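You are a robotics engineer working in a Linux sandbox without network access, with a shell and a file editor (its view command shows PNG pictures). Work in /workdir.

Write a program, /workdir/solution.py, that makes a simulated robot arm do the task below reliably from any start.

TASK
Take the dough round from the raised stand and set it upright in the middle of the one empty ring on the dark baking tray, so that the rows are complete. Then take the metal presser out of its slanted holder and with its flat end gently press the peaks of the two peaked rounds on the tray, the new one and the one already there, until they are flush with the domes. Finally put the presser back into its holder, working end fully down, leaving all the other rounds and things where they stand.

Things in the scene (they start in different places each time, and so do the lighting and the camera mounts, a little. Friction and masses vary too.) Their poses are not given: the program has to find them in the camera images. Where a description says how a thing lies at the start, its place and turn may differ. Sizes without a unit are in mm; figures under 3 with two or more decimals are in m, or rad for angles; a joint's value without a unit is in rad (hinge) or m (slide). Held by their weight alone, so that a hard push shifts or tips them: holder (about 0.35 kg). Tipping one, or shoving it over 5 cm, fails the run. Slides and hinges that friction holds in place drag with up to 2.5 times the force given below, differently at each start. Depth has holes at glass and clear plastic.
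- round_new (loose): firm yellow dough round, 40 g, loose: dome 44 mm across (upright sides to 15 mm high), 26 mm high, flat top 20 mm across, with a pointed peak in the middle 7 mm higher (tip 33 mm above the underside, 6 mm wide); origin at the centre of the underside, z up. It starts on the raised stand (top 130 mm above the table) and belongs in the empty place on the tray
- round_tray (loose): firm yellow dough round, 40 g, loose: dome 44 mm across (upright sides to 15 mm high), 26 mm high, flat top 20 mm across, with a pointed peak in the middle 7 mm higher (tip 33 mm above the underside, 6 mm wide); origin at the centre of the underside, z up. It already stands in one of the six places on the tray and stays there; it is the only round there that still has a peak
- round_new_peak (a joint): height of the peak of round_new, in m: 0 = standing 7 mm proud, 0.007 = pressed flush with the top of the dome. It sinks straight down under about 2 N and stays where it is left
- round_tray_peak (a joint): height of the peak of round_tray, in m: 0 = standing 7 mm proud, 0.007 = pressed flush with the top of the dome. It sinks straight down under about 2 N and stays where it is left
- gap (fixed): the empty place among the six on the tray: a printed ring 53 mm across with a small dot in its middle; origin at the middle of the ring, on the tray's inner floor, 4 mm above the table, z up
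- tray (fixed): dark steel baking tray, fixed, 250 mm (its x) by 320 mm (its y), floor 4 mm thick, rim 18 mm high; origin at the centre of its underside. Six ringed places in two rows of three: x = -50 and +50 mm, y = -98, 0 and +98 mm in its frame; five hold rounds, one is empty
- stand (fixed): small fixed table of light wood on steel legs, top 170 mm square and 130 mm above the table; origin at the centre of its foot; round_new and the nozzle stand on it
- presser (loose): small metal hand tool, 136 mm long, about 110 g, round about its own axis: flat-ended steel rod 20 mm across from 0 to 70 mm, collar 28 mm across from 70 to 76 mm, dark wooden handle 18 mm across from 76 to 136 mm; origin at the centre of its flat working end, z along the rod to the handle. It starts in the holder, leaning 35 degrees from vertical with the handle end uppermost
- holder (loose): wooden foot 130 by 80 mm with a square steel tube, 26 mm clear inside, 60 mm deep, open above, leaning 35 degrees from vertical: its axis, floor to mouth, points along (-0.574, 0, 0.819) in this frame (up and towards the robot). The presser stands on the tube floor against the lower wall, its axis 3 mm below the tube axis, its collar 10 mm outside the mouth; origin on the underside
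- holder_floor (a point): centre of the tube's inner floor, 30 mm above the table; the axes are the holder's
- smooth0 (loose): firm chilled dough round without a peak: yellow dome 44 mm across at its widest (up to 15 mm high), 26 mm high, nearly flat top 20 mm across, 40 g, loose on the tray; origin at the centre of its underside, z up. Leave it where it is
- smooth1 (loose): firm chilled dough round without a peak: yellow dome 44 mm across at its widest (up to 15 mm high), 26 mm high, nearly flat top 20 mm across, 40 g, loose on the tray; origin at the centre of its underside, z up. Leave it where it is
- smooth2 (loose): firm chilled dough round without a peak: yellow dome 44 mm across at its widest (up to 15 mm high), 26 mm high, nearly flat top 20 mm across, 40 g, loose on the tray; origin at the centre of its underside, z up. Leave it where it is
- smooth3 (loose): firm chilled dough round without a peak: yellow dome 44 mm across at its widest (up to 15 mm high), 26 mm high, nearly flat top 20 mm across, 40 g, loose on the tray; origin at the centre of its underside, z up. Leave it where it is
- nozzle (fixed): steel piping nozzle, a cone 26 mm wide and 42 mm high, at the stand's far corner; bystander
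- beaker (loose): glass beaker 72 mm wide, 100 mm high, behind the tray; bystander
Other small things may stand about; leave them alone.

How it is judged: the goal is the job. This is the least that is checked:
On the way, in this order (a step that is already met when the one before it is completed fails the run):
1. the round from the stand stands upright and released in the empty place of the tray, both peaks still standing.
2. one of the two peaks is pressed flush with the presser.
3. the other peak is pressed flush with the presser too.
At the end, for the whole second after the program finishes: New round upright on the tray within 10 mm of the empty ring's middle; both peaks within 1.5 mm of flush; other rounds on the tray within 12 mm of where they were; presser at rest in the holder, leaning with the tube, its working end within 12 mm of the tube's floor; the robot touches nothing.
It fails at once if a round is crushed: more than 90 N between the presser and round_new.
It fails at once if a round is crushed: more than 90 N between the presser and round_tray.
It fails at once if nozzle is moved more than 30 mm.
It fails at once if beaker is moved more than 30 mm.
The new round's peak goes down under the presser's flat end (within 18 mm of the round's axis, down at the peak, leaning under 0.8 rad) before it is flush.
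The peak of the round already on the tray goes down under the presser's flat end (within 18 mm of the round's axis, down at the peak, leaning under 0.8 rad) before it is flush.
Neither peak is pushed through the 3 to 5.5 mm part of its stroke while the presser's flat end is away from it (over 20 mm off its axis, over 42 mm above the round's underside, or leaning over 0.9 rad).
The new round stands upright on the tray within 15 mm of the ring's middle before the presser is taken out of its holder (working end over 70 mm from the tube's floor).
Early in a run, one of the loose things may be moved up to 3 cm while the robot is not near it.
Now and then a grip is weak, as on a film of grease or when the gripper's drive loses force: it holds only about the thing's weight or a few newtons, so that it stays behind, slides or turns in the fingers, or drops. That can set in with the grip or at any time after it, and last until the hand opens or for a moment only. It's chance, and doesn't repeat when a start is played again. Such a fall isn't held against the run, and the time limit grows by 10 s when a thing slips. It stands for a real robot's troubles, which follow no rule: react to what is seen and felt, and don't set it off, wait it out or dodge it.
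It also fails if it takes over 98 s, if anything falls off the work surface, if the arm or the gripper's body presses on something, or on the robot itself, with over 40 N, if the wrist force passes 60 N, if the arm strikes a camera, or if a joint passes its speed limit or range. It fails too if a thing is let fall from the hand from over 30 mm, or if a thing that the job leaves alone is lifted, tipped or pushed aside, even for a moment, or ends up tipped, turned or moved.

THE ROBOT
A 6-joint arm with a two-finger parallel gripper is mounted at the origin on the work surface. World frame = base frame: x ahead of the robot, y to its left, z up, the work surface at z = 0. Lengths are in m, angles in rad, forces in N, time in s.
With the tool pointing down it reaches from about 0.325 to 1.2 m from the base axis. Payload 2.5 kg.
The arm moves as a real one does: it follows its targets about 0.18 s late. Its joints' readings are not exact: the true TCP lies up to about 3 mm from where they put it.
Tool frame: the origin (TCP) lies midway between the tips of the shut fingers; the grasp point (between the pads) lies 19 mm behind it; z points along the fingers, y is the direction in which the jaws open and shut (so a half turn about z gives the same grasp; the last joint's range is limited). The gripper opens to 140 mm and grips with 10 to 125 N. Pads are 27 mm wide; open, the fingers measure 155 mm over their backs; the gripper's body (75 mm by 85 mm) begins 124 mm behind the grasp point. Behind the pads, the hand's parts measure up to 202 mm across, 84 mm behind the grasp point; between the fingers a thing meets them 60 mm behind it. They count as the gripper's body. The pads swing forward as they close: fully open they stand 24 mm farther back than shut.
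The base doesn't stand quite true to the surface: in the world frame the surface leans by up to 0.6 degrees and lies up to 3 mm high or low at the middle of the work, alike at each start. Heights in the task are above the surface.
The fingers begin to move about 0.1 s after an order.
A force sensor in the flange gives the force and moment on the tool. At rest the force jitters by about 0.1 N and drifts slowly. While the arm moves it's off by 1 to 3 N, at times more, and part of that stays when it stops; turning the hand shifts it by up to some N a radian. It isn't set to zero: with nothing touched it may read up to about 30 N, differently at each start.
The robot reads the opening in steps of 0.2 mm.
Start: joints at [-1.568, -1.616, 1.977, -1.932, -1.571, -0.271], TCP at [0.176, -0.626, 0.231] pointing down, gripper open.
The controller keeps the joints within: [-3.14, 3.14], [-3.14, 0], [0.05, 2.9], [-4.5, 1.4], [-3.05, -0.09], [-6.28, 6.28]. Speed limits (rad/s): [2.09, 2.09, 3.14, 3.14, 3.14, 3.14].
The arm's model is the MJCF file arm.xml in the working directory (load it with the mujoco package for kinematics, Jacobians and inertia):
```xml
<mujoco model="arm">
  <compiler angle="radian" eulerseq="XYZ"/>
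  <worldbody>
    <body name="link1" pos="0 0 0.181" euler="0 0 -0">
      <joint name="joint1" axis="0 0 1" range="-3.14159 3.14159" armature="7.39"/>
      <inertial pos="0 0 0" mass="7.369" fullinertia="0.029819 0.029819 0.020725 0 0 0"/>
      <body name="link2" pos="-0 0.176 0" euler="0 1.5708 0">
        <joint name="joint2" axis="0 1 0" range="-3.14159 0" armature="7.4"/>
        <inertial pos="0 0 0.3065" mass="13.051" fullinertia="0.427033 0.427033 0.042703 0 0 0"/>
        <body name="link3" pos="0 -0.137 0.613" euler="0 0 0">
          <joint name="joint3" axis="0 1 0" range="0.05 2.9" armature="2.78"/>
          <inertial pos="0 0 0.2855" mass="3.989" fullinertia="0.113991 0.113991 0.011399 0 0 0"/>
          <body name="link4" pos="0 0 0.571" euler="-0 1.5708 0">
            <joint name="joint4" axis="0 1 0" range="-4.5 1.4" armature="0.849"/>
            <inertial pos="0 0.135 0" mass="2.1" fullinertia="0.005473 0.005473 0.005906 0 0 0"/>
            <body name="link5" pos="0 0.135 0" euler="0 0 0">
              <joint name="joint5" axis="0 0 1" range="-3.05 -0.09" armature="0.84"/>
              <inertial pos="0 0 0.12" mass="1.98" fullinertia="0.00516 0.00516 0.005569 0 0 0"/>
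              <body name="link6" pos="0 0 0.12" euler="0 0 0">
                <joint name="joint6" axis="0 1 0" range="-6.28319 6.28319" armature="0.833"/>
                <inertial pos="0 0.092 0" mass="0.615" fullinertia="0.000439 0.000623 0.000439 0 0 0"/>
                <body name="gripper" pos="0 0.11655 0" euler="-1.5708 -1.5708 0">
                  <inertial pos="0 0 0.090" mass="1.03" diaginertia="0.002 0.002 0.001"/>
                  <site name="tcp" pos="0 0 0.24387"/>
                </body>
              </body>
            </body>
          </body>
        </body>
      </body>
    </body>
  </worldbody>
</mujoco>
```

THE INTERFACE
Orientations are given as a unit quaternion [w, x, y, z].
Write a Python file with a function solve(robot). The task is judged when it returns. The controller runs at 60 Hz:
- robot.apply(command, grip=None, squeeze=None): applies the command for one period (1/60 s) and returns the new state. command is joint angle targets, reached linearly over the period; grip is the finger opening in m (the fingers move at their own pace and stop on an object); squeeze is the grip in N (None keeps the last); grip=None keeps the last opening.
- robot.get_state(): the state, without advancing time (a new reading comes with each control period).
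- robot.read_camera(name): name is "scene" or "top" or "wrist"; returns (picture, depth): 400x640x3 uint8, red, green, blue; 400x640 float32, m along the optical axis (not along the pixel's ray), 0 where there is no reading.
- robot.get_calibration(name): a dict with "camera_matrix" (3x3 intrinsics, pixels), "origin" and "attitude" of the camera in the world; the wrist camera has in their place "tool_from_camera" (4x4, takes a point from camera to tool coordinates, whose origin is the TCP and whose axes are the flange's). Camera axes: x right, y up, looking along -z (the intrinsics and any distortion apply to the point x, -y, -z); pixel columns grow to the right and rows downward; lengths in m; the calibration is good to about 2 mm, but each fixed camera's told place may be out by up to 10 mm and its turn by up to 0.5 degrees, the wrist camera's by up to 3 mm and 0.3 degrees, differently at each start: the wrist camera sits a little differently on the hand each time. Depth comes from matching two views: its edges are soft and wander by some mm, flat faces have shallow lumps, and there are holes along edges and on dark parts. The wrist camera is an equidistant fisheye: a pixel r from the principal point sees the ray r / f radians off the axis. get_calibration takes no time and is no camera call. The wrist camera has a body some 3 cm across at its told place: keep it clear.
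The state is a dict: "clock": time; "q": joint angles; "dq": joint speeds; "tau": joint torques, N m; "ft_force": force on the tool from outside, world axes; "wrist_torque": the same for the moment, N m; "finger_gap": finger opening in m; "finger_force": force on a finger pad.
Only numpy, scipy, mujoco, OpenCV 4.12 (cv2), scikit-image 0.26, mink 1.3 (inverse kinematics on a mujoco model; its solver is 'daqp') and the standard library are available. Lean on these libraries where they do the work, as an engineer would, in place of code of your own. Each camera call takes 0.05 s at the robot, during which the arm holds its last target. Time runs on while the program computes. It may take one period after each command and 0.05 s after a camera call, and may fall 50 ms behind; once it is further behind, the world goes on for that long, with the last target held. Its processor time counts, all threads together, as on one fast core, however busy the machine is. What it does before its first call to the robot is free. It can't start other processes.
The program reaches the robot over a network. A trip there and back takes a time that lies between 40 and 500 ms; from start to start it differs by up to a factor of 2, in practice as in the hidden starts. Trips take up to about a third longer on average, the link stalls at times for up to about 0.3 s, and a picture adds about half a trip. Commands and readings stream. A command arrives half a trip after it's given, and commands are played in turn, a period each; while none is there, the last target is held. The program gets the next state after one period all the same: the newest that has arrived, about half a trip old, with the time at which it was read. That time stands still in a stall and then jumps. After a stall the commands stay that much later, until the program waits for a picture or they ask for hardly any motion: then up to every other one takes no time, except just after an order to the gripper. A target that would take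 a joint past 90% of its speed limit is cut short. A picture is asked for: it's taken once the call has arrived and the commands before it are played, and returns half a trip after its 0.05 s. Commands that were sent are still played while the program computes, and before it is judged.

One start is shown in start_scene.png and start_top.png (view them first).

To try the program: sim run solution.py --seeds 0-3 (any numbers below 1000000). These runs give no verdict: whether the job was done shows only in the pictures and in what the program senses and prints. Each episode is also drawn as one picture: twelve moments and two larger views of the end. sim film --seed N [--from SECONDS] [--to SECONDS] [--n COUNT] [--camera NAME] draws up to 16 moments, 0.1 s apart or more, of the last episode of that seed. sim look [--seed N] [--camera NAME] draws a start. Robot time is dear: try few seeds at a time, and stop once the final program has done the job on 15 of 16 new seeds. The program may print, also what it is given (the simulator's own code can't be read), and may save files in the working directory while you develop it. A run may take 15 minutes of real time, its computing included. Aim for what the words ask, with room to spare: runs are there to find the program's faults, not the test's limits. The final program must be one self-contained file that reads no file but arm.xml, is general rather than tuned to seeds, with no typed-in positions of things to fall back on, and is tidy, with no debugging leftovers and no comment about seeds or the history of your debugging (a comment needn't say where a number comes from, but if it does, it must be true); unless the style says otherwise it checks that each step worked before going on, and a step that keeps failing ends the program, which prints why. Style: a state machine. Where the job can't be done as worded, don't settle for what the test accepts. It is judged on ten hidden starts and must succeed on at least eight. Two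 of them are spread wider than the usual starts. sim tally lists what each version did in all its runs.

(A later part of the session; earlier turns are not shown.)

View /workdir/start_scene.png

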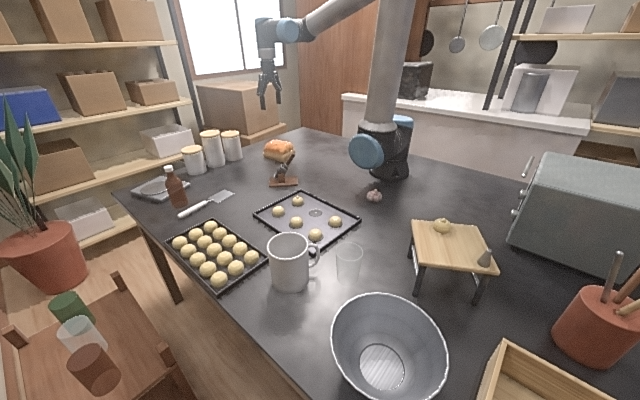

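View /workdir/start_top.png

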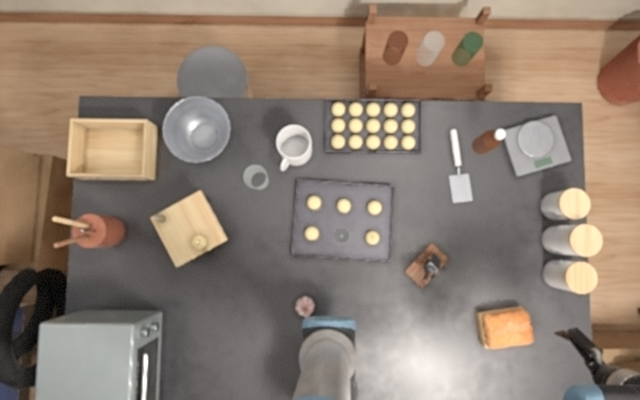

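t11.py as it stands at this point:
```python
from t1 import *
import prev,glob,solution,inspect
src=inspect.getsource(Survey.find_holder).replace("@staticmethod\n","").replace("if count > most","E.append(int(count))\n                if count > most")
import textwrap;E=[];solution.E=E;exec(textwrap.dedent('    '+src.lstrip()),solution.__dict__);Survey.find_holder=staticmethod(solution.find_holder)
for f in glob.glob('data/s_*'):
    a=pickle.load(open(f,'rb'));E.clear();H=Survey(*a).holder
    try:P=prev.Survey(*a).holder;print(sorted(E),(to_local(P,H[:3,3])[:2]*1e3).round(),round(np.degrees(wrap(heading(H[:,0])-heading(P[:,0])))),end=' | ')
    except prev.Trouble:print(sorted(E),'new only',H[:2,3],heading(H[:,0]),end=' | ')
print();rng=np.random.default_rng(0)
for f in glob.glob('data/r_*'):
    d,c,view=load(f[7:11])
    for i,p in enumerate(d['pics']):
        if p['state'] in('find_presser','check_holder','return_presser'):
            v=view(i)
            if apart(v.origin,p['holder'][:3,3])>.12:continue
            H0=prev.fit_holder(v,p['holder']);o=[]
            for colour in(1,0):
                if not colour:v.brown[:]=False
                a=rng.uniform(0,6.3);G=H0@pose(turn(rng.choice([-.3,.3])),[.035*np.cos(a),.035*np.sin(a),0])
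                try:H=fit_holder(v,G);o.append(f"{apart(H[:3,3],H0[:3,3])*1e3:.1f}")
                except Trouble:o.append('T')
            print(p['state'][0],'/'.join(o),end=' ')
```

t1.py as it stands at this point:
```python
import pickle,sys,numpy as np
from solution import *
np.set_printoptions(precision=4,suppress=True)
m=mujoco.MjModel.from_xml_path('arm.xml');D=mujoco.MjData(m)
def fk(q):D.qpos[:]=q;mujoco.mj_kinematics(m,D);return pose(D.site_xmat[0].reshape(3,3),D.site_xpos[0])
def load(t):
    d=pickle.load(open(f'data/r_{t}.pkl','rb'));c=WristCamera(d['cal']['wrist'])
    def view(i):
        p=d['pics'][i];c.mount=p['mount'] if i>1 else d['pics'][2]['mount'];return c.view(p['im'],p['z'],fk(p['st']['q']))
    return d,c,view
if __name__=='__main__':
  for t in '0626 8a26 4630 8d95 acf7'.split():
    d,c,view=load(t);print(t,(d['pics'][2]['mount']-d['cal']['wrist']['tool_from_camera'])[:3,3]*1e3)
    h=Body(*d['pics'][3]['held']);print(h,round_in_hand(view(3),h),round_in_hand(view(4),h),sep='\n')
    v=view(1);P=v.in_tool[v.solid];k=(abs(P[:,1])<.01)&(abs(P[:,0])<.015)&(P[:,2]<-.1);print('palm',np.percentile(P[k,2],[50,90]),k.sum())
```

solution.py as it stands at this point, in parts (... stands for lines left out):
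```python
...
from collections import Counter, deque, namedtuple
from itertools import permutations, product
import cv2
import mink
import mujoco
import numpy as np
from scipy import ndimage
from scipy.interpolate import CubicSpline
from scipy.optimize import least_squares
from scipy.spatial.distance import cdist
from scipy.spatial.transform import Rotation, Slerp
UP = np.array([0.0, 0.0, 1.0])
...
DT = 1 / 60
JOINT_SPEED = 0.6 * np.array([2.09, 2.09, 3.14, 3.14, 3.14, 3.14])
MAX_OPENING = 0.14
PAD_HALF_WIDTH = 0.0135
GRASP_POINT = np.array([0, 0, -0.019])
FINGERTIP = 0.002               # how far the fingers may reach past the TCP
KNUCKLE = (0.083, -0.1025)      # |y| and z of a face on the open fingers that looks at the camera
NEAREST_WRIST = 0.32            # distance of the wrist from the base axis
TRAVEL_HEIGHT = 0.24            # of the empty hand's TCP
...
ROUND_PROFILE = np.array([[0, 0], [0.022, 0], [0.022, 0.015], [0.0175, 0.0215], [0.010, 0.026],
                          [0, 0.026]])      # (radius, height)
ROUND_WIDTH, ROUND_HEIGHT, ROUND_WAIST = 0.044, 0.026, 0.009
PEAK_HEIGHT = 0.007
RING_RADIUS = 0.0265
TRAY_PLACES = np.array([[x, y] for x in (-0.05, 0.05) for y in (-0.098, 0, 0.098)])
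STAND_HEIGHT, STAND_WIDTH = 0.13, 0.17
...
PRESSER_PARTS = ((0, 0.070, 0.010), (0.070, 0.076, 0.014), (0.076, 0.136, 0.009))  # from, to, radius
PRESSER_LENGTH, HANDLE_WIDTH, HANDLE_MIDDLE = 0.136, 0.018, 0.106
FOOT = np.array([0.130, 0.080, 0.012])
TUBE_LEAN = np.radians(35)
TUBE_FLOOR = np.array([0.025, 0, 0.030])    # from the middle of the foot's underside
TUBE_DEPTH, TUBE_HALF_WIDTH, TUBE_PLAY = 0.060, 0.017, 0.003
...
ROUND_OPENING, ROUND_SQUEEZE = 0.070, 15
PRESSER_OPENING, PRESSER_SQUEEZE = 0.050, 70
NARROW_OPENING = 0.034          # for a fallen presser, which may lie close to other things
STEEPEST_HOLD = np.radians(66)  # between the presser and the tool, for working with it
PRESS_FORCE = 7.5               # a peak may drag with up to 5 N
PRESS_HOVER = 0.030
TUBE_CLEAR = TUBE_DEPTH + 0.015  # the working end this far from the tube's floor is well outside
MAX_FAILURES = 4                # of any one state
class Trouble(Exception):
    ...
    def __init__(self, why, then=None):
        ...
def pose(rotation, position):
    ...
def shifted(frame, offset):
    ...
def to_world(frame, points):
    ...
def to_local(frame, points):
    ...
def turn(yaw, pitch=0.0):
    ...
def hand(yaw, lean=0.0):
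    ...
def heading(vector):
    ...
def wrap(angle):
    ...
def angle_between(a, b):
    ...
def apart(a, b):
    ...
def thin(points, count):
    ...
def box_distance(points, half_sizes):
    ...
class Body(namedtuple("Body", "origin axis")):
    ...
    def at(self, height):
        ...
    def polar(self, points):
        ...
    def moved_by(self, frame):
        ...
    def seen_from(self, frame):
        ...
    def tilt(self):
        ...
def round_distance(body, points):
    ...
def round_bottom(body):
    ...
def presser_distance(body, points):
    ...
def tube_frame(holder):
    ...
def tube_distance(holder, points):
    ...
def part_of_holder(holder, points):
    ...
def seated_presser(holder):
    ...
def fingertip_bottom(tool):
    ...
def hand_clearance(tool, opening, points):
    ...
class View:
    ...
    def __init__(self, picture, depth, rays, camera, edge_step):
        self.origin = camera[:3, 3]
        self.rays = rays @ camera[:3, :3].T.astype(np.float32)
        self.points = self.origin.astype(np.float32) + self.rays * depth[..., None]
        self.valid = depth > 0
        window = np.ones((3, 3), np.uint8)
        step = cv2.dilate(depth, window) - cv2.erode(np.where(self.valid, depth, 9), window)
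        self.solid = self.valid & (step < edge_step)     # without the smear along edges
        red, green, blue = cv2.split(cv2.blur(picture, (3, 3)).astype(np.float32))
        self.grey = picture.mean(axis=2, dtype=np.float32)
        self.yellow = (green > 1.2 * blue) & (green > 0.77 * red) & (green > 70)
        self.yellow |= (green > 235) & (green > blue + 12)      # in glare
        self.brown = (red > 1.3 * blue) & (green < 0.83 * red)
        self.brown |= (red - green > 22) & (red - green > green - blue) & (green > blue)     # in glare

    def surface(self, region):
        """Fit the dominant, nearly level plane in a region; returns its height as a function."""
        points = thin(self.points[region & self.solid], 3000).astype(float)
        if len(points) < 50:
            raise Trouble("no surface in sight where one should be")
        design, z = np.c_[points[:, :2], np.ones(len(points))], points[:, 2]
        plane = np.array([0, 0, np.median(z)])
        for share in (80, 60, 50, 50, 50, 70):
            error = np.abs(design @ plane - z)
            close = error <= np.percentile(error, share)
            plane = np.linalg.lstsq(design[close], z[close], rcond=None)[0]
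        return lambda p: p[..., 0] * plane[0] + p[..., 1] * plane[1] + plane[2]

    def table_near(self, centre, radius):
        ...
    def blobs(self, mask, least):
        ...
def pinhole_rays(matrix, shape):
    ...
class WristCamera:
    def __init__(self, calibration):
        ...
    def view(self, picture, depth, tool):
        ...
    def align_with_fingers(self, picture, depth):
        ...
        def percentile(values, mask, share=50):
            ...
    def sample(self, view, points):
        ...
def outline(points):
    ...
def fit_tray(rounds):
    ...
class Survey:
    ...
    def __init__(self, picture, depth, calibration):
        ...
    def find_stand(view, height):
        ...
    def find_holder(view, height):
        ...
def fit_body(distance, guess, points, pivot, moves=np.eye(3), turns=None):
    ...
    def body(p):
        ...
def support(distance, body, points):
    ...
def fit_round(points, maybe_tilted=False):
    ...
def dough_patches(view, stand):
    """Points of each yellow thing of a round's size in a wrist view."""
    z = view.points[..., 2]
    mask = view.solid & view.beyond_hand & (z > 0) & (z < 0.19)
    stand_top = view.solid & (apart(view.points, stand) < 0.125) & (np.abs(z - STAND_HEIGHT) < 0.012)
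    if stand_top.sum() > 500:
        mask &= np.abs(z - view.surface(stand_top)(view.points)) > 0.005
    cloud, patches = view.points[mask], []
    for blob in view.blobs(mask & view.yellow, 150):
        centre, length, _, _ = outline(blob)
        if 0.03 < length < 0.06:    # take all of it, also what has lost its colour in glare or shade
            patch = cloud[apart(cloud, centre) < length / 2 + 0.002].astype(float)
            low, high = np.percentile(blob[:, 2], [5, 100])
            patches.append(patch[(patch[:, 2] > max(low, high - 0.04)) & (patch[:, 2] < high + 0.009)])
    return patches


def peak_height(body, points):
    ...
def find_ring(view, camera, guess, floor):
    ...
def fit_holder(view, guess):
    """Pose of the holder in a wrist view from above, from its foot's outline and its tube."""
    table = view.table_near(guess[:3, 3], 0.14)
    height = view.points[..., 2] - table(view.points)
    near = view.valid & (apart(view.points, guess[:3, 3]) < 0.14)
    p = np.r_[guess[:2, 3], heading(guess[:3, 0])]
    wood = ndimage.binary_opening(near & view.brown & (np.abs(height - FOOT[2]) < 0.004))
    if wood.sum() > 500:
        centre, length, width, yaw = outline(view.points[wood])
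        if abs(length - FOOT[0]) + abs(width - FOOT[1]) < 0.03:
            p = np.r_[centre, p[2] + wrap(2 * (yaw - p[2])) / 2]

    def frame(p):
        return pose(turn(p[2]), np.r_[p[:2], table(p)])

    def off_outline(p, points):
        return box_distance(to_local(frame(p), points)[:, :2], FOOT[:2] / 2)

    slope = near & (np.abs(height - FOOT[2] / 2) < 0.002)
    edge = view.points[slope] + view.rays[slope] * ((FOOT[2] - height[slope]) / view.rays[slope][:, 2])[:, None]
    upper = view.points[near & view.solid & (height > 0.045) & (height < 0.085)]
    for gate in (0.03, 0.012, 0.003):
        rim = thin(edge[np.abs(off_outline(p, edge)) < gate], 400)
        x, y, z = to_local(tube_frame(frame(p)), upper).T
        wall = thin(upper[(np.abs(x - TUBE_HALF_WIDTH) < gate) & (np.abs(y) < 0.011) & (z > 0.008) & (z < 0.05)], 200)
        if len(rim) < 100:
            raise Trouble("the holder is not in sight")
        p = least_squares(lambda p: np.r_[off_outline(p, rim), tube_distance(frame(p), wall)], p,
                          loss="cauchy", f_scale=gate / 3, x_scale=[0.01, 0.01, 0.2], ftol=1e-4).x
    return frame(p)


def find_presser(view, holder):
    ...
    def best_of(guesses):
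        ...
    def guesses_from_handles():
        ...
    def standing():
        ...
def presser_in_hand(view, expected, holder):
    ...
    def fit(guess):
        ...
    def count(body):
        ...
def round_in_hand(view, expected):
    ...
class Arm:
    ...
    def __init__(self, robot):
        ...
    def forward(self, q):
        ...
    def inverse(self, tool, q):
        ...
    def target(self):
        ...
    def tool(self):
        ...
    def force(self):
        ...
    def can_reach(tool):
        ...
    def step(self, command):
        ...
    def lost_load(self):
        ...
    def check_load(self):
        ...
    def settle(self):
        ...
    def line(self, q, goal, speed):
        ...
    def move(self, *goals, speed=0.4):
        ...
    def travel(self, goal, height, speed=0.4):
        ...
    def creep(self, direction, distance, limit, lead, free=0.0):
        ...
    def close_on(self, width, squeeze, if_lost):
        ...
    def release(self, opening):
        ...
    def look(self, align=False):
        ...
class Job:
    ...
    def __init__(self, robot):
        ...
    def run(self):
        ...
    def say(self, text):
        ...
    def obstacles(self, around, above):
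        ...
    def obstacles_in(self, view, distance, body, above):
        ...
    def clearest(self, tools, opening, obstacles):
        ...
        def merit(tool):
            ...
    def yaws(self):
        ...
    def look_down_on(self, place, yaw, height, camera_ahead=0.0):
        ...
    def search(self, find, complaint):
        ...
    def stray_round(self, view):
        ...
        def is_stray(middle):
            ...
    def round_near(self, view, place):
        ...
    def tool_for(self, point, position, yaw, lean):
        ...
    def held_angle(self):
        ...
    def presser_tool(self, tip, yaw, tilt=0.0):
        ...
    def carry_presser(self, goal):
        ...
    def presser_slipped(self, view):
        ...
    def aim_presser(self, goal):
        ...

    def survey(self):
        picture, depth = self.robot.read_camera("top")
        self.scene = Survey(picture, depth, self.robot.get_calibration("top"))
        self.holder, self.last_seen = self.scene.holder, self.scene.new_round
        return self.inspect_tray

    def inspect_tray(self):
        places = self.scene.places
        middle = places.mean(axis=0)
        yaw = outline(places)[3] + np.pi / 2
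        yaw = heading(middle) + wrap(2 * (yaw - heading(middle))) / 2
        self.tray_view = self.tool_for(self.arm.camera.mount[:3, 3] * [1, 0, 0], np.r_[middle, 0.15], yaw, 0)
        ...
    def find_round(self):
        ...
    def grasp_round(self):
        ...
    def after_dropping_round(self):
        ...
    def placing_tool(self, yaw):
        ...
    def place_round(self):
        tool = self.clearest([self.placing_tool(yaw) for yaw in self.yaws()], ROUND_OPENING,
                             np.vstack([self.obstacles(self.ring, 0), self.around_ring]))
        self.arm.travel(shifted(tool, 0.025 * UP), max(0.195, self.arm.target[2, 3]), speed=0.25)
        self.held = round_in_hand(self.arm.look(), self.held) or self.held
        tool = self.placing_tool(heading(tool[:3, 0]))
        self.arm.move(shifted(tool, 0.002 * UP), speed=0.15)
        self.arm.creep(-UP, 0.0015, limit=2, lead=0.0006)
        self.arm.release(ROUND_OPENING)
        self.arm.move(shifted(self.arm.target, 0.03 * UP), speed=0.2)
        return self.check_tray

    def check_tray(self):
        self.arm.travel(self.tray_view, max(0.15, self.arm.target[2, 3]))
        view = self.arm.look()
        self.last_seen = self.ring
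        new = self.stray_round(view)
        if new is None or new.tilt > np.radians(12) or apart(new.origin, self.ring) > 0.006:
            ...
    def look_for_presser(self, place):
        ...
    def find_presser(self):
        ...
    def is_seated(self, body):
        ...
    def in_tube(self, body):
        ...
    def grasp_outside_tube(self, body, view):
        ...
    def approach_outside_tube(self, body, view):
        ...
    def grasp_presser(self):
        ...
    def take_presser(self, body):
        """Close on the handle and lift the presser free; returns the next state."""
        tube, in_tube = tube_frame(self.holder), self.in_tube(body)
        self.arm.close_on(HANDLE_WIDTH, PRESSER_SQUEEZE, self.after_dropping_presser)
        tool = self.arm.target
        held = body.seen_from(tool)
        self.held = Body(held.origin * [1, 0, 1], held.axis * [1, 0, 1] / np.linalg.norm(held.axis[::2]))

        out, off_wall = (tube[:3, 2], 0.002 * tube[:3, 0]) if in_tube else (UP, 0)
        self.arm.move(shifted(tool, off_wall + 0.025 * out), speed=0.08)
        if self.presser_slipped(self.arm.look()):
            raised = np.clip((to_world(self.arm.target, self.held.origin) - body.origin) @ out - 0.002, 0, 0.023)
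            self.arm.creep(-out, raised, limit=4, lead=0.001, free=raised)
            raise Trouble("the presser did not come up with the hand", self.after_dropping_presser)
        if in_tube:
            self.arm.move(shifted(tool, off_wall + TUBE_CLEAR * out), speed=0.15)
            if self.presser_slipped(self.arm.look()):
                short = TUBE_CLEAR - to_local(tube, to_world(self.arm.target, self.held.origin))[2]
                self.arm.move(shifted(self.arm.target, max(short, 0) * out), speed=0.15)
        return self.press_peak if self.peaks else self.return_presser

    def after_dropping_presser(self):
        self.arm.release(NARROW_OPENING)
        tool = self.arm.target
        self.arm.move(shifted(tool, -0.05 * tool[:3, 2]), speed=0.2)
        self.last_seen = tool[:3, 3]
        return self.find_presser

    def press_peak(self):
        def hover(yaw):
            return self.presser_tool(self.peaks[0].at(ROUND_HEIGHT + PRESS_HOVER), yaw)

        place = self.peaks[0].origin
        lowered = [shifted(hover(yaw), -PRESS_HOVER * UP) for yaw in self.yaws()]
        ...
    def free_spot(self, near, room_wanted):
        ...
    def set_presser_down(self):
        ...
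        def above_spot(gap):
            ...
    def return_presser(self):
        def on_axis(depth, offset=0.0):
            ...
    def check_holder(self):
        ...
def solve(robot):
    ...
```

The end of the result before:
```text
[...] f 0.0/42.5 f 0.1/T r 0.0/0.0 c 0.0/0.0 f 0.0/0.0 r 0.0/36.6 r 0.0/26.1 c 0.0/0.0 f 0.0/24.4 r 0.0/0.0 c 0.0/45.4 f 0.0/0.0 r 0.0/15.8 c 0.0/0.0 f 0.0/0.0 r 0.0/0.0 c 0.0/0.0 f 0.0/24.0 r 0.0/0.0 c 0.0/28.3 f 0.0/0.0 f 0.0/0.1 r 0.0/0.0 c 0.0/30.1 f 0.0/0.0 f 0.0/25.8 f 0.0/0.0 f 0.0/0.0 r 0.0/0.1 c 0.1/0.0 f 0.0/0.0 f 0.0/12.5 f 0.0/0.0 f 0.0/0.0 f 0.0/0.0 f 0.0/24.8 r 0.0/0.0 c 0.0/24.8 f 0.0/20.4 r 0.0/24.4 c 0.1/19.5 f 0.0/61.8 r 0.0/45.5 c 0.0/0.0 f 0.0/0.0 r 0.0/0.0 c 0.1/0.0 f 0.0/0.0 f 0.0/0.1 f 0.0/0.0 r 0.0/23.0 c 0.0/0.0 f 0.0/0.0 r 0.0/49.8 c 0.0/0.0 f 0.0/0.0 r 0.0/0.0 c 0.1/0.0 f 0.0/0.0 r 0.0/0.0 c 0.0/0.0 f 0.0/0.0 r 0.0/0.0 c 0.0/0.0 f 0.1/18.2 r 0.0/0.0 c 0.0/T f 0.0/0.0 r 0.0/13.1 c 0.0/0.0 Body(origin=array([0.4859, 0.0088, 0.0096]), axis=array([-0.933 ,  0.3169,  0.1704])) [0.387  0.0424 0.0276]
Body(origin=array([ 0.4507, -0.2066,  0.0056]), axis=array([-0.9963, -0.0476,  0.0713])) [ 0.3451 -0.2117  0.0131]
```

```bash
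cd /workdir; python - <<'E'
s=open('solution.py').read()
def rep(a,b):
    global s
    assert s.count(a)==1,a
    s=s.replace(a,b)
rep('''    wood = ndimage.binary_opening(near & view.brown & (np.abs(height - FOOT[2]) < 0.004))
    if wood.sum() > 500:
        centre, length, width, yaw = outline(view.points[wood])
        if abs(length - FOOT[0]) + abs(width - FOOT[1]) < 0.03:
''','''    foot_high = ndimage.binary_closing(near & (np.abs(height - FOOT[2]) < 0.003))
    for blob in view.blobs(ndimage.binary_opening(foot_high, np.ones((5, 5))) & near, 1000):
        centre, length, width, yaw = outline(blob[np.abs(blob[:, 2] - table(blob) - FOOT[2]) < 0.003])
        if abs(length - FOOT[0]) + abs(width - FOOT[1]) < 0.03:
''')
rep("for gate in (0.03, 0.012, 0.003):","for gate in (0.015, 0.003):")
open('solution.py','w').write(s)
E
python t11.py | tail -1
```

```text
f 0.0/0.0 f 0.1/0.1 r 0.0/0.0 c 0.0/0.0 f 0.0/0.1 r 0.0/0.0 r 0.0/0.1 c 0.0/0.0 f 0.0/0.0 r 0.0/0.0 c 0.0/0.0 f 0.0/0.0 r 0.0/0.1 c 0.0/0.0 f 0.0/0.0 r 0.0/0.0 c 0.0/0.0 f 0.0/0.1 r 0.0/0.0 c 0.0/0.0 f 0.0/0.0 f 0.0/0.1 r 0.0/0.0 c 0.0/0.0 f 0.0/0.0 f 0.0/0.0 f 0.0/0.0 f 0.0/0.0 r 0.0/0.1 c 0.1/0.0 f 0.0/0.0 f 0.0/0.0 f 0.0/0.0 f 0.0/0.0 f 0.0/0.0 f 0.0/0.0 r 0.0/0.0 c 0.0/0.0 f 0.0/0.0 r 0.0/0.0 c 0.1/0.0 f 0.0/0.1 r 0.0/0.0 c 0.0/0.0 f 0.0/0.0 r 0.0/0.0 c 0.1/0.0 f 0.0/0.0 f 0.0/0.1 f 0.0/0.0 r 0.0/0.0 c 0.0/0.0 f 0.0/0.0 r 0.0/0.0 c 0.0/0.0 f 0.0/0.0 r 0.0/0.0 c 0.1/0.0 f 0.0/0.0 r 0.0/0.0 c 0.0/0.0 f 0.0/0.0 r 0.0/0.0 c 0.0/0.0 f 0.1/0.0 r 0.0/0.0 c 0.0/0.0 f 0.0/0.0 r 0.0/0.0 c 0.0/0.0
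```

```bash
cd /workdir; python - <<'E'
s=open('solution.py').read()
def rep(a,b):
    global s
    assert s.count(a)==1,a
    s=s.replace(a,b)
a=s.index("        self.yellow = ");b=s.index("    def surface(")
s=s[:a]+'''        # Glare adds white, which spoils the ratios of the colours but leaves their differences.
        self.yellow = (green > 1.2 * blue) & (green > 0.77 * red) & (green > 70)
        self.yellow |= (green - blue > np.where(green > 235, 12, 28)) & (green - blue > red - green)
        self.brown = (red > 1.3 * blue) & (green < 0.83 * red)
        self.brown |= (red - green > 22) & (red - green > green - blue) & (green > blue)

'''+s[b:]
rep("mask = view.solid & view.beyond_hand & (z > 0) & (z < 0.19)","mask = view.solid & view.beyond_hand & (z > view.table_near(view.origin, 0.25)(view.points) + 0.008) & (z < 0.19)")
open('solution.py','w').write(s)
E
cat > t12.py <<'E'
from t1 import *
import prev,glob
w=0
for f in glob.glob('data/s_*'):
    a=pickle.load(open(f,'rb'));s=Survey(*a)
    try:w=max(w,apart(s.places[0],prev.Survey(*a).places[0]))
    except prev.Trouble:pass
print('gap diff',w)
D=[];N=[];PK=[];HD=[]
for f in glob.glob('data/r_*'):
    d,c,view=load(f[7:11]);s=Survey(d['pics'][0]['im'],d['pics'][0]['z'],d['cal']['top']);m=s.places.mean(0)
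    for i,p in enumerate(d['pics']):
        if p['state'] in('inspect_tray','check_tray','press_peak'):
            v=view(i);A=[(fit_round(q),q) for q in dough_patches(v,s.stand) if apart(q.mean(0),m)<.18];A=[a for a in A if a[0] is not None]
            B=[prev.fit_round(q) for q in prev.dough_patches(v,s.stand) if apart(q.mean(0),m)<.18];B=[b for b in B if b is not None]
            N.append((p['state'][0],len(A),len(B)))
            for a,q in A:
                D.append(min(np.linalg.norm(a.origin-b.origin) for b in B))
                try:PK.append(peak_height(a,q))
                except Trouble:pass
            if p['state']=='press_peak':
                h=Body(*p['held']);HD.append(np.linalg.norm(presser_in_hand(v,h,p['holder']).origin-h.origin))
print(Counter(N),np.percentile(D,[50,99,100]),np.histogram(np.array(PK)*1e3,[-2,0,.5,1,1.5,2,3,4,5,6,7,9]),np.sort(HD)[-6:])
E
python t12.py; awk 'length>120' solution.py
```

```text
gap diff 0.003180076650986541
Counter({('p', 6, 6): 59, ('p', 5, 5): 30, ('c', 6, 6): 29, ('i', 5, 5): 25}) [0.0001 0.0004 0.0007] (array([223, 358,  52,   5,   0,   1,   1,   5,  51, 101,   2]), array([-2. ,  0. ,  0.5,  1. ,  1.5,  2. ,  3. ,  4. ,  5. ,  6. ,  7. ,
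        9. ])) [0.0005 0.0005 0.0006 0.0027 0.0028 0.0058]
```

```bash
cd /workdir; sim run solution.py --seeds 400-407 | tee f1.txt | grep -v 'drawn\|printed'
```

```text
seed 400: ran (60.28 s, 1.02 s of it while the program computed)
  peaks (forces smoothed over 0.04 s; joint_speed as a share of its limit): {'wrist_N': 16.06, 'joint_speed': 0.52}
     18.6 s  the round stands 0.7 mm from the ring's middle
     35.0 s  peak pressed from 6.6 to 0.1 mm
     42.6 s  peak pressed from 6.2 to 0.2 mm
     56.6 s  presser back, -0.5 mm above the tube's floor
     58.8 s  the round stands 0.8 mm from the ring's middle
     58.9 s  the other rounds are within 0.2 mm of where they stood
     58.9 s  done
seed 401: ran (54.84 s, 0.86 s of it while the program computed)
  peaks (forces smoothed over 0.04 s; joint_speed as a share of its limit): {'wrist_N': 14.28, 'joint_speed': 0.56}
     18.3 s  the round stands 0.4 mm from the ring's middle
     32.5 s  peak pressed from 6.5 to 0.6 mm
     38.8 s  peak pressed from 6.9 to 0.3 mm
     51.5 s  presser back, 0.2 mm above the tube's floor
     53.3 s  the round stands 0.3 mm from the ring's middle
     53.5 s  the other rounds are within 0.5 mm of where they stood
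     53.5 s  done
seed 402: ran (58.29 s, 0.87 s of it while the program computed)
  peaks (forces smoothed over 0.04 s; joint_speed as a share of its limit): {'wrist_N': 14.99, 'joint_speed': 0.57}
     19.1 s  the round stands 1.1 mm from the ring's middle
     34.4 s  peak pressed from 6.1 to 0.0 mm
     41.3 s  peak pressed from 6.1 to 0.1 mm
     54.8 s  presser back, -0.1 mm above the tube's floor
     56.8 s  the round stands 1.0 mm from the ring's middle
     56.9 s  the other rounds are within 0.5 mm of where they stood
     56.9 s  done
seed 403: ran (65.91 s, 0.97 s of it while the program computed)
  peaks (forces smoothed over 0.04 s; joint_speed as a share of its limit): {'wrist_N': 14.79, 'joint_speed': 0.58}
     20.2 s  the round stands 1.1 mm from the ring's middle
     38.5 s  peak pressed from 7.2 to 0.1 mm
     46.6 s  peak pressed from 6.3 to 0.3 mm
     61.8 s  presser back, -0.5 mm above the tube's floor
     64.3 s  the round stands 0.8 mm from the ring's middle
     64.5 s  the other rounds are within 0.6 mm of where they stood
     64.5 s  done
seed 404: ran (60.35 s, 1.0 s of it while the program computed)
  peaks (forces smoothed over 0.04 s; joint_speed as a share of its limit): {'wrist_N': 10.01, 'joint_speed': 0.54}
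     17.7 s  the round stands 0.8 mm from the ring's middle
     36.2 s  peak pressed from 6.3 to 0.4 mm
     42.6 s  peak pressed from 6.4 to -0.3 mm
     56.5 s  presser back, 0.4 mm above the tube's floor
     58.8 s  the round stands 1.1 mm from the ring's middle
     59.0 s  the other rounds are within 0.5 mm of where they stood
     59.0 s  done
seed 405: ran (55.38 s, 0.92 s of it while the program computed)
  peaks (forces smoothed over 0.04 s; joint_speed as a share of its limit): {'wrist_N': 11.8, 'joint_speed': 0.56}
     16.8 s  the round stands 0.4 mm from the ring's middle
     32.0 s  peak pressed from 5.8 to -0.2 mm
     38.7 s  peak pressed from 6.3 to 0.5 mm
     52.0 s  presser back, 0.4 mm above the tube's floor
     53.9 s  the round stands 0.5 mm from the ring's middle
     54.0 s  the other rounds are within 0.5 mm of where they stood
     54.0 s  done
seed 406: ran (61.13 s, 0.97 s of it while the program computed)
  peaks (forces smoothed over 0.04 s; joint_speed as a share of its limit): {'wrist_N': 16.59, 'joint_speed': 0.55}
     19.3 s  the round stands 1.0 mm from the ring's middle
     35.7 s  peak pressed from 6.0 to 0.2 mm
     43.0 s  peak pressed from 5.9 to -0.1 mm
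     57.4 s  presser back, 0.0 mm above the tube's floor
     59.6 s  the round stands 0.9 mm from the ring's middle
     59.7 s  the other rounds are within 0.6 mm of where they stood
     59.7 s  done
seed 407: ran (63.73 s, 1.2 s of it while the program computed)
  peaks (forces smoothed over 0.04 s; joint_speed as a share of its limit): {'wrist_N': 13.06, 'joint_speed': 0.56}
     19.4 s  the round stands 1.2 mm from the ring's middle
     36.8 s  peak pressed from 6.1 to -0.3 mm
     44.0 s  peak pressed from 6.9 to -0.1 mm
     59.4 s  presser back, -0.1 mm above the tube's floor
     62.1 s  the round stands 1.1 mm from the ring's middle
     62.3 s  the other rounds are within 0.5 mm of where they stood
     62.3 s  done
8 run
```

```bash
cd /workdir; sim run solution.py --seeds 408-415 | tee f2.txt | grep -v 'drawn\|printed'; python - <<'E'
import re,cv2,numpy as np
F=re.findall(r'picture: (\S+)',open('f1.txt').read()+open('f2.txt').read())
I=[cv2.resize(cv2.imread(f)[675:,:600],(480,360)) for f in F]
cv2.imwrite('m.png',np.vstack([np.hstack(I[k:k+4]) for k in range(0,16,4)]))
I=[cv2.resize(cv2.imread(f)[675:,600:],(480,360)) for f in F]
cv2.imwrite('m2.png',np.vstack([np.hstack(I[k:k+4]) for k in range(0,16,4)]))
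E
sim tally | tail -30
```

View /workdir/m.png

```text
seed 408: ran (60.78 s, 0.95 s of it while the program computed)
  peaks (forces smoothed over 0.04 s; joint_speed as a share of its limit): {'wrist_N': 14.06, 'joint_speed': 0.57}
     19.1 s  the round stands 0.9 mm from the ring's middle
     35.2 s  peak pressed from 5.7 to 0.3 mm
     43.1 s  peak pressed from 5.3 to 0.1 mm
     57.3 s  presser back, -0.3 mm above the tube's floor
     59.2 s  the round stands 0.3 mm from the ring's middle
     59.4 s  the other rounds are within 0.7 mm of where they stood
     59.4 s  done
seed 409: ran (60.05 s, 0.86 s of it while the program computed)
  peaks (forces smoothed over 0.04 s; joint_speed as a share of its limit): {'wrist_N': 12.75, 'joint_speed': 0.55}
     19.1 s  the round stands 0.8 mm from the ring's middle
     35.6 s  peak pressed from 6.7 to 0.1 mm
     42.8 s  peak pressed from 6.3 to 0.1 mm
     56.5 s  presser back, 0.1 mm above the tube's floor
     58.5 s  the round stands 0.8 mm from the ring's middle
     58.7 s  the other rounds are within 0.4 mm of where they stood
     58.7 s  done
seed 410: ran (56.98 s, 1.06 s of it while the program computed)
  peaks (forces smoothed over 0.04 s; joint_speed as a share of its limit): {'wrist_N': 15.69, 'joint_speed': 0.56}
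     17.6 s  the round stands 0.4 mm from the ring's middle
     33.1 s  peak pressed from 6.1 to 0.3 mm
     40.2 s  peak pressed from 6.1 to -0.4 mm
     53.4 s  presser back, -0.6 mm above the tube's floor
     55.5 s  the round stands 0.1 mm from the ring's middle
     55.6 s  the other rounds are within 0.6 mm of where they stood
     55.6 s  done
seed 411: ran (56.88 s, 1.28 s of it while the program computed)
  peaks (forces smoothed over 0.04 s; joint_speed as a share of its limit): {'wrist_N': 14.04, 'joint_speed': 0.57}
     17.7 s  the round stands 0.4 mm from the ring's middle
     33.2 s  peak pressed from 6.2 to 0.1 mm
     40.3 s  peak pressed from 6.2 to 0.5 mm
     53.4 s  presser back, -0.6 mm above the tube's floor
     55.3 s  the round stands 0.7 mm from the ring's middle
     55.5 s  the other rounds are within 0.7 mm of where they stood
     55.5 s  done
seed 412: ran (57.39 s, 1.07 s of it while the program computed)
  peaks (forces smoothed over 0.04 s; joint_speed as a share of its limit): {'wrist_N': 15.13, 'joint_speed': 0.53}
     18.1 s  the round stands 0.4 mm from the ring's middle
     33.6 s  peak pressed from 6.4 to -0.1 mm
     40.6 s  peak pressed from 6.2 to 0.3 mm
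     53.8 s  presser back, -0.6 mm above the tube's floor
     55.9 s  the round stands 0.9 mm from the ring's middle
     56.0 s  the other rounds are within 0.6 mm of where they stood
     56.0 s  done
seed 413: ran (62.94 s, 0.91 s of it while the program computed)
  peaks (forces smoothed over 0.04 s; joint_speed as a share of its limit): {'wrist_N': 14.44, 'joint_speed': 0.57}
     20.5 s  the round stands 0.9 mm from the ring's middle
     37.0 s  peak pressed from 6.5 to -0.0 mm
     44.4 s  peak pressed from 6.0 to -0.1 mm
     59.2 s  presser back, 0.0 mm above the tube's floor
     61.4 s  the round stands 0.7 mm from the ring's middle
     61.5 s  the other rounds are within 0.6 mm of where they stood
     61.5 s  done
seed 414: ran (60.59 s, 1.0 s of it while the program computed)
  peaks (forces smoothed over 0.04 s; joint_speed as a share of its limit): {'wrist_N': 13.78, 'joint_speed': 0.55}
     18.6 s  the round stands 1.4 mm from the ring's middle
     34.8 s  peak pressed from 6.8 to 0.4 mm
     42.4 s  peak pressed from 6.7 to 0.5 mm
     56.9 s  presser back, -0.1 mm above the tube's floor
     59.0 s  the round stands 1.4 mm from the ring's middle
     59.2 s  the other rounds are within 0.6 mm of where they stood
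     59.2 s  done
seed 415: ran (57.63 s, 0.87 s of it while the program computed)
  peaks (forces smoothed over 0.04 s; joint_speed as a share of its limit): {'wrist_N': 13.6, 'joint_speed': 0.56}
     18.4 s  the round stands 1.4 mm from the ring's middle
     33.6 s  peak pressed from 6.9 to -0.1 mm
     40.4 s  peak pressed from 6.4 to -0.2 mm
     53.7 s  presser back, -0.1 mm above the tube's floor
     56.2 s  the round stands 1.4 mm from the ring's middle
     56.3 s  the other rounds are within 0.8 mm of where they stood
     56.3 s  done
8 run
versions 1-10: 22 runs
version 11, dev_D.py: 1 runs, on seeds 3; peak wrist force 13 N, highest fall 0 mm, largest shift of a thing to be left alone 0 mm
version 12, dev_D.py: 1 runs, on seeds 9; peak wrist force 15 N, highest fall 1 mm, largest shift of a thing to be left alone 0 mm
version 13, dev_E.py: 1 runs, on seeds 3; peak wrist force 61 N, highest fall 4 mm, largest shift of a thing to be left alone 0 mm
version 14, dev_E.py: 1 runs, on seeds 3; peak wrist force 4 N, highest fall 6 mm, largest shift of a thing to be left alone 0 mm
version 15, cap2.py: 41 runs, on seeds 100-139,307; peak wrist force 0 N, highest fall 0 mm, largest shift of a thing to be left alone 0 mm
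version 16, dev_F.py: 1 runs, on seeds 123; peak wrist force 9 N, highest fall 0 mm, largest shift of a thing to be left alone 0 mm
version 17, dev_G.py: 1 runs, on seeds 113; peak wrist force 15 N, highest fall 108 mm, largest shift of a thing to be left alone 0 mm
version 18, dev_F.py: 1 runs, on seeds 123; peak wrist force 17 N, highest fall 0 mm, largest shift of a thing to be left alone 0 mm
version 19, solution.py: 8 runs, on seeds 200-207; peak wrist force 17 N, highest fall 1 mm, largest shift of a thing to be left alone 0 mm
version 20, dev.py: 1 runs, on seeds 206; peak wrist force 3 N, highest fall 0 mm, largest shift of a thing to be left alone 0 mm
version 21, solution.py: 8 runs, on seeds 300-307; peak wrist force 17 N, highest fall 1 mm, largest shift of a thing to be left alone 0 mm
version 22, solution.py as it stands: 16 runs, on seeds 400-415; peak wrist force 17 N, highest fall 1 mm, largest shift of a thing to be left alone 0 mm
```

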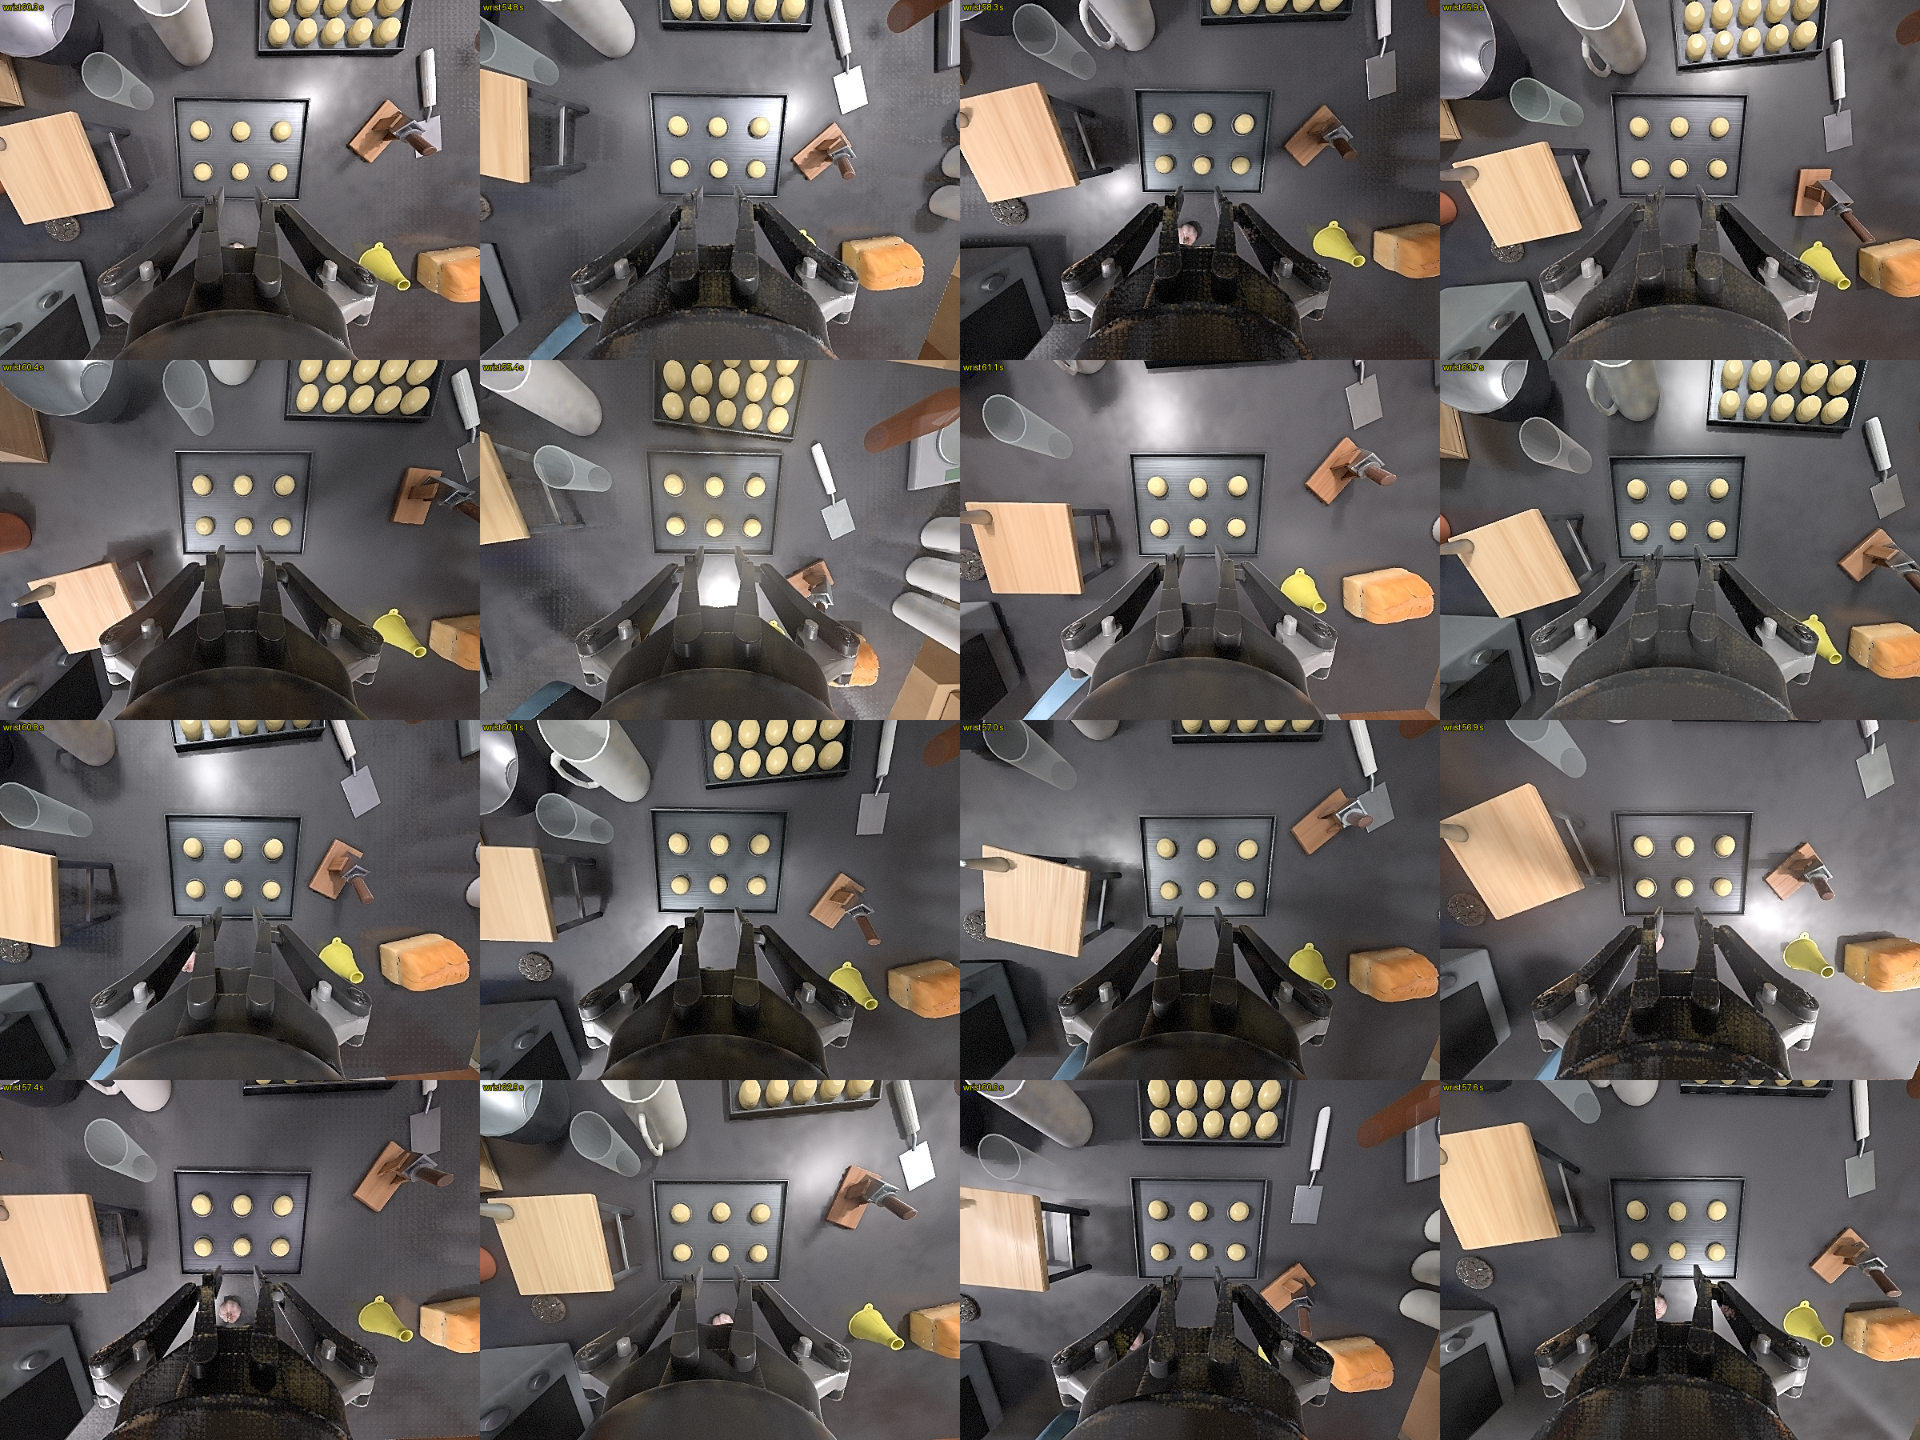

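```bash
cd /workdir; rm -rf data __pycache__ dev* hook_* t[0-9]*.py an[0-9].py cap* base0.py prev.py pk.py ff.py tr.py sheet.py mk.sh out.txt f[12].txt a.png b.png m.png m2.png; ls; grep -n -i 'seed\|open(\|pickle\|debug' solution.py; wc -l solution.py; sim tally | tail -1
```

```text
arm.xml
pics
solution.py
start_scene.png
start_top.png
1216 solution.py
version 22, solution.py as it stands: 16 runs, on seeds 400-415; peak wrist force 17 N, highest fall 1 mm, largest shift of a thing to be left alone 0 mm
```

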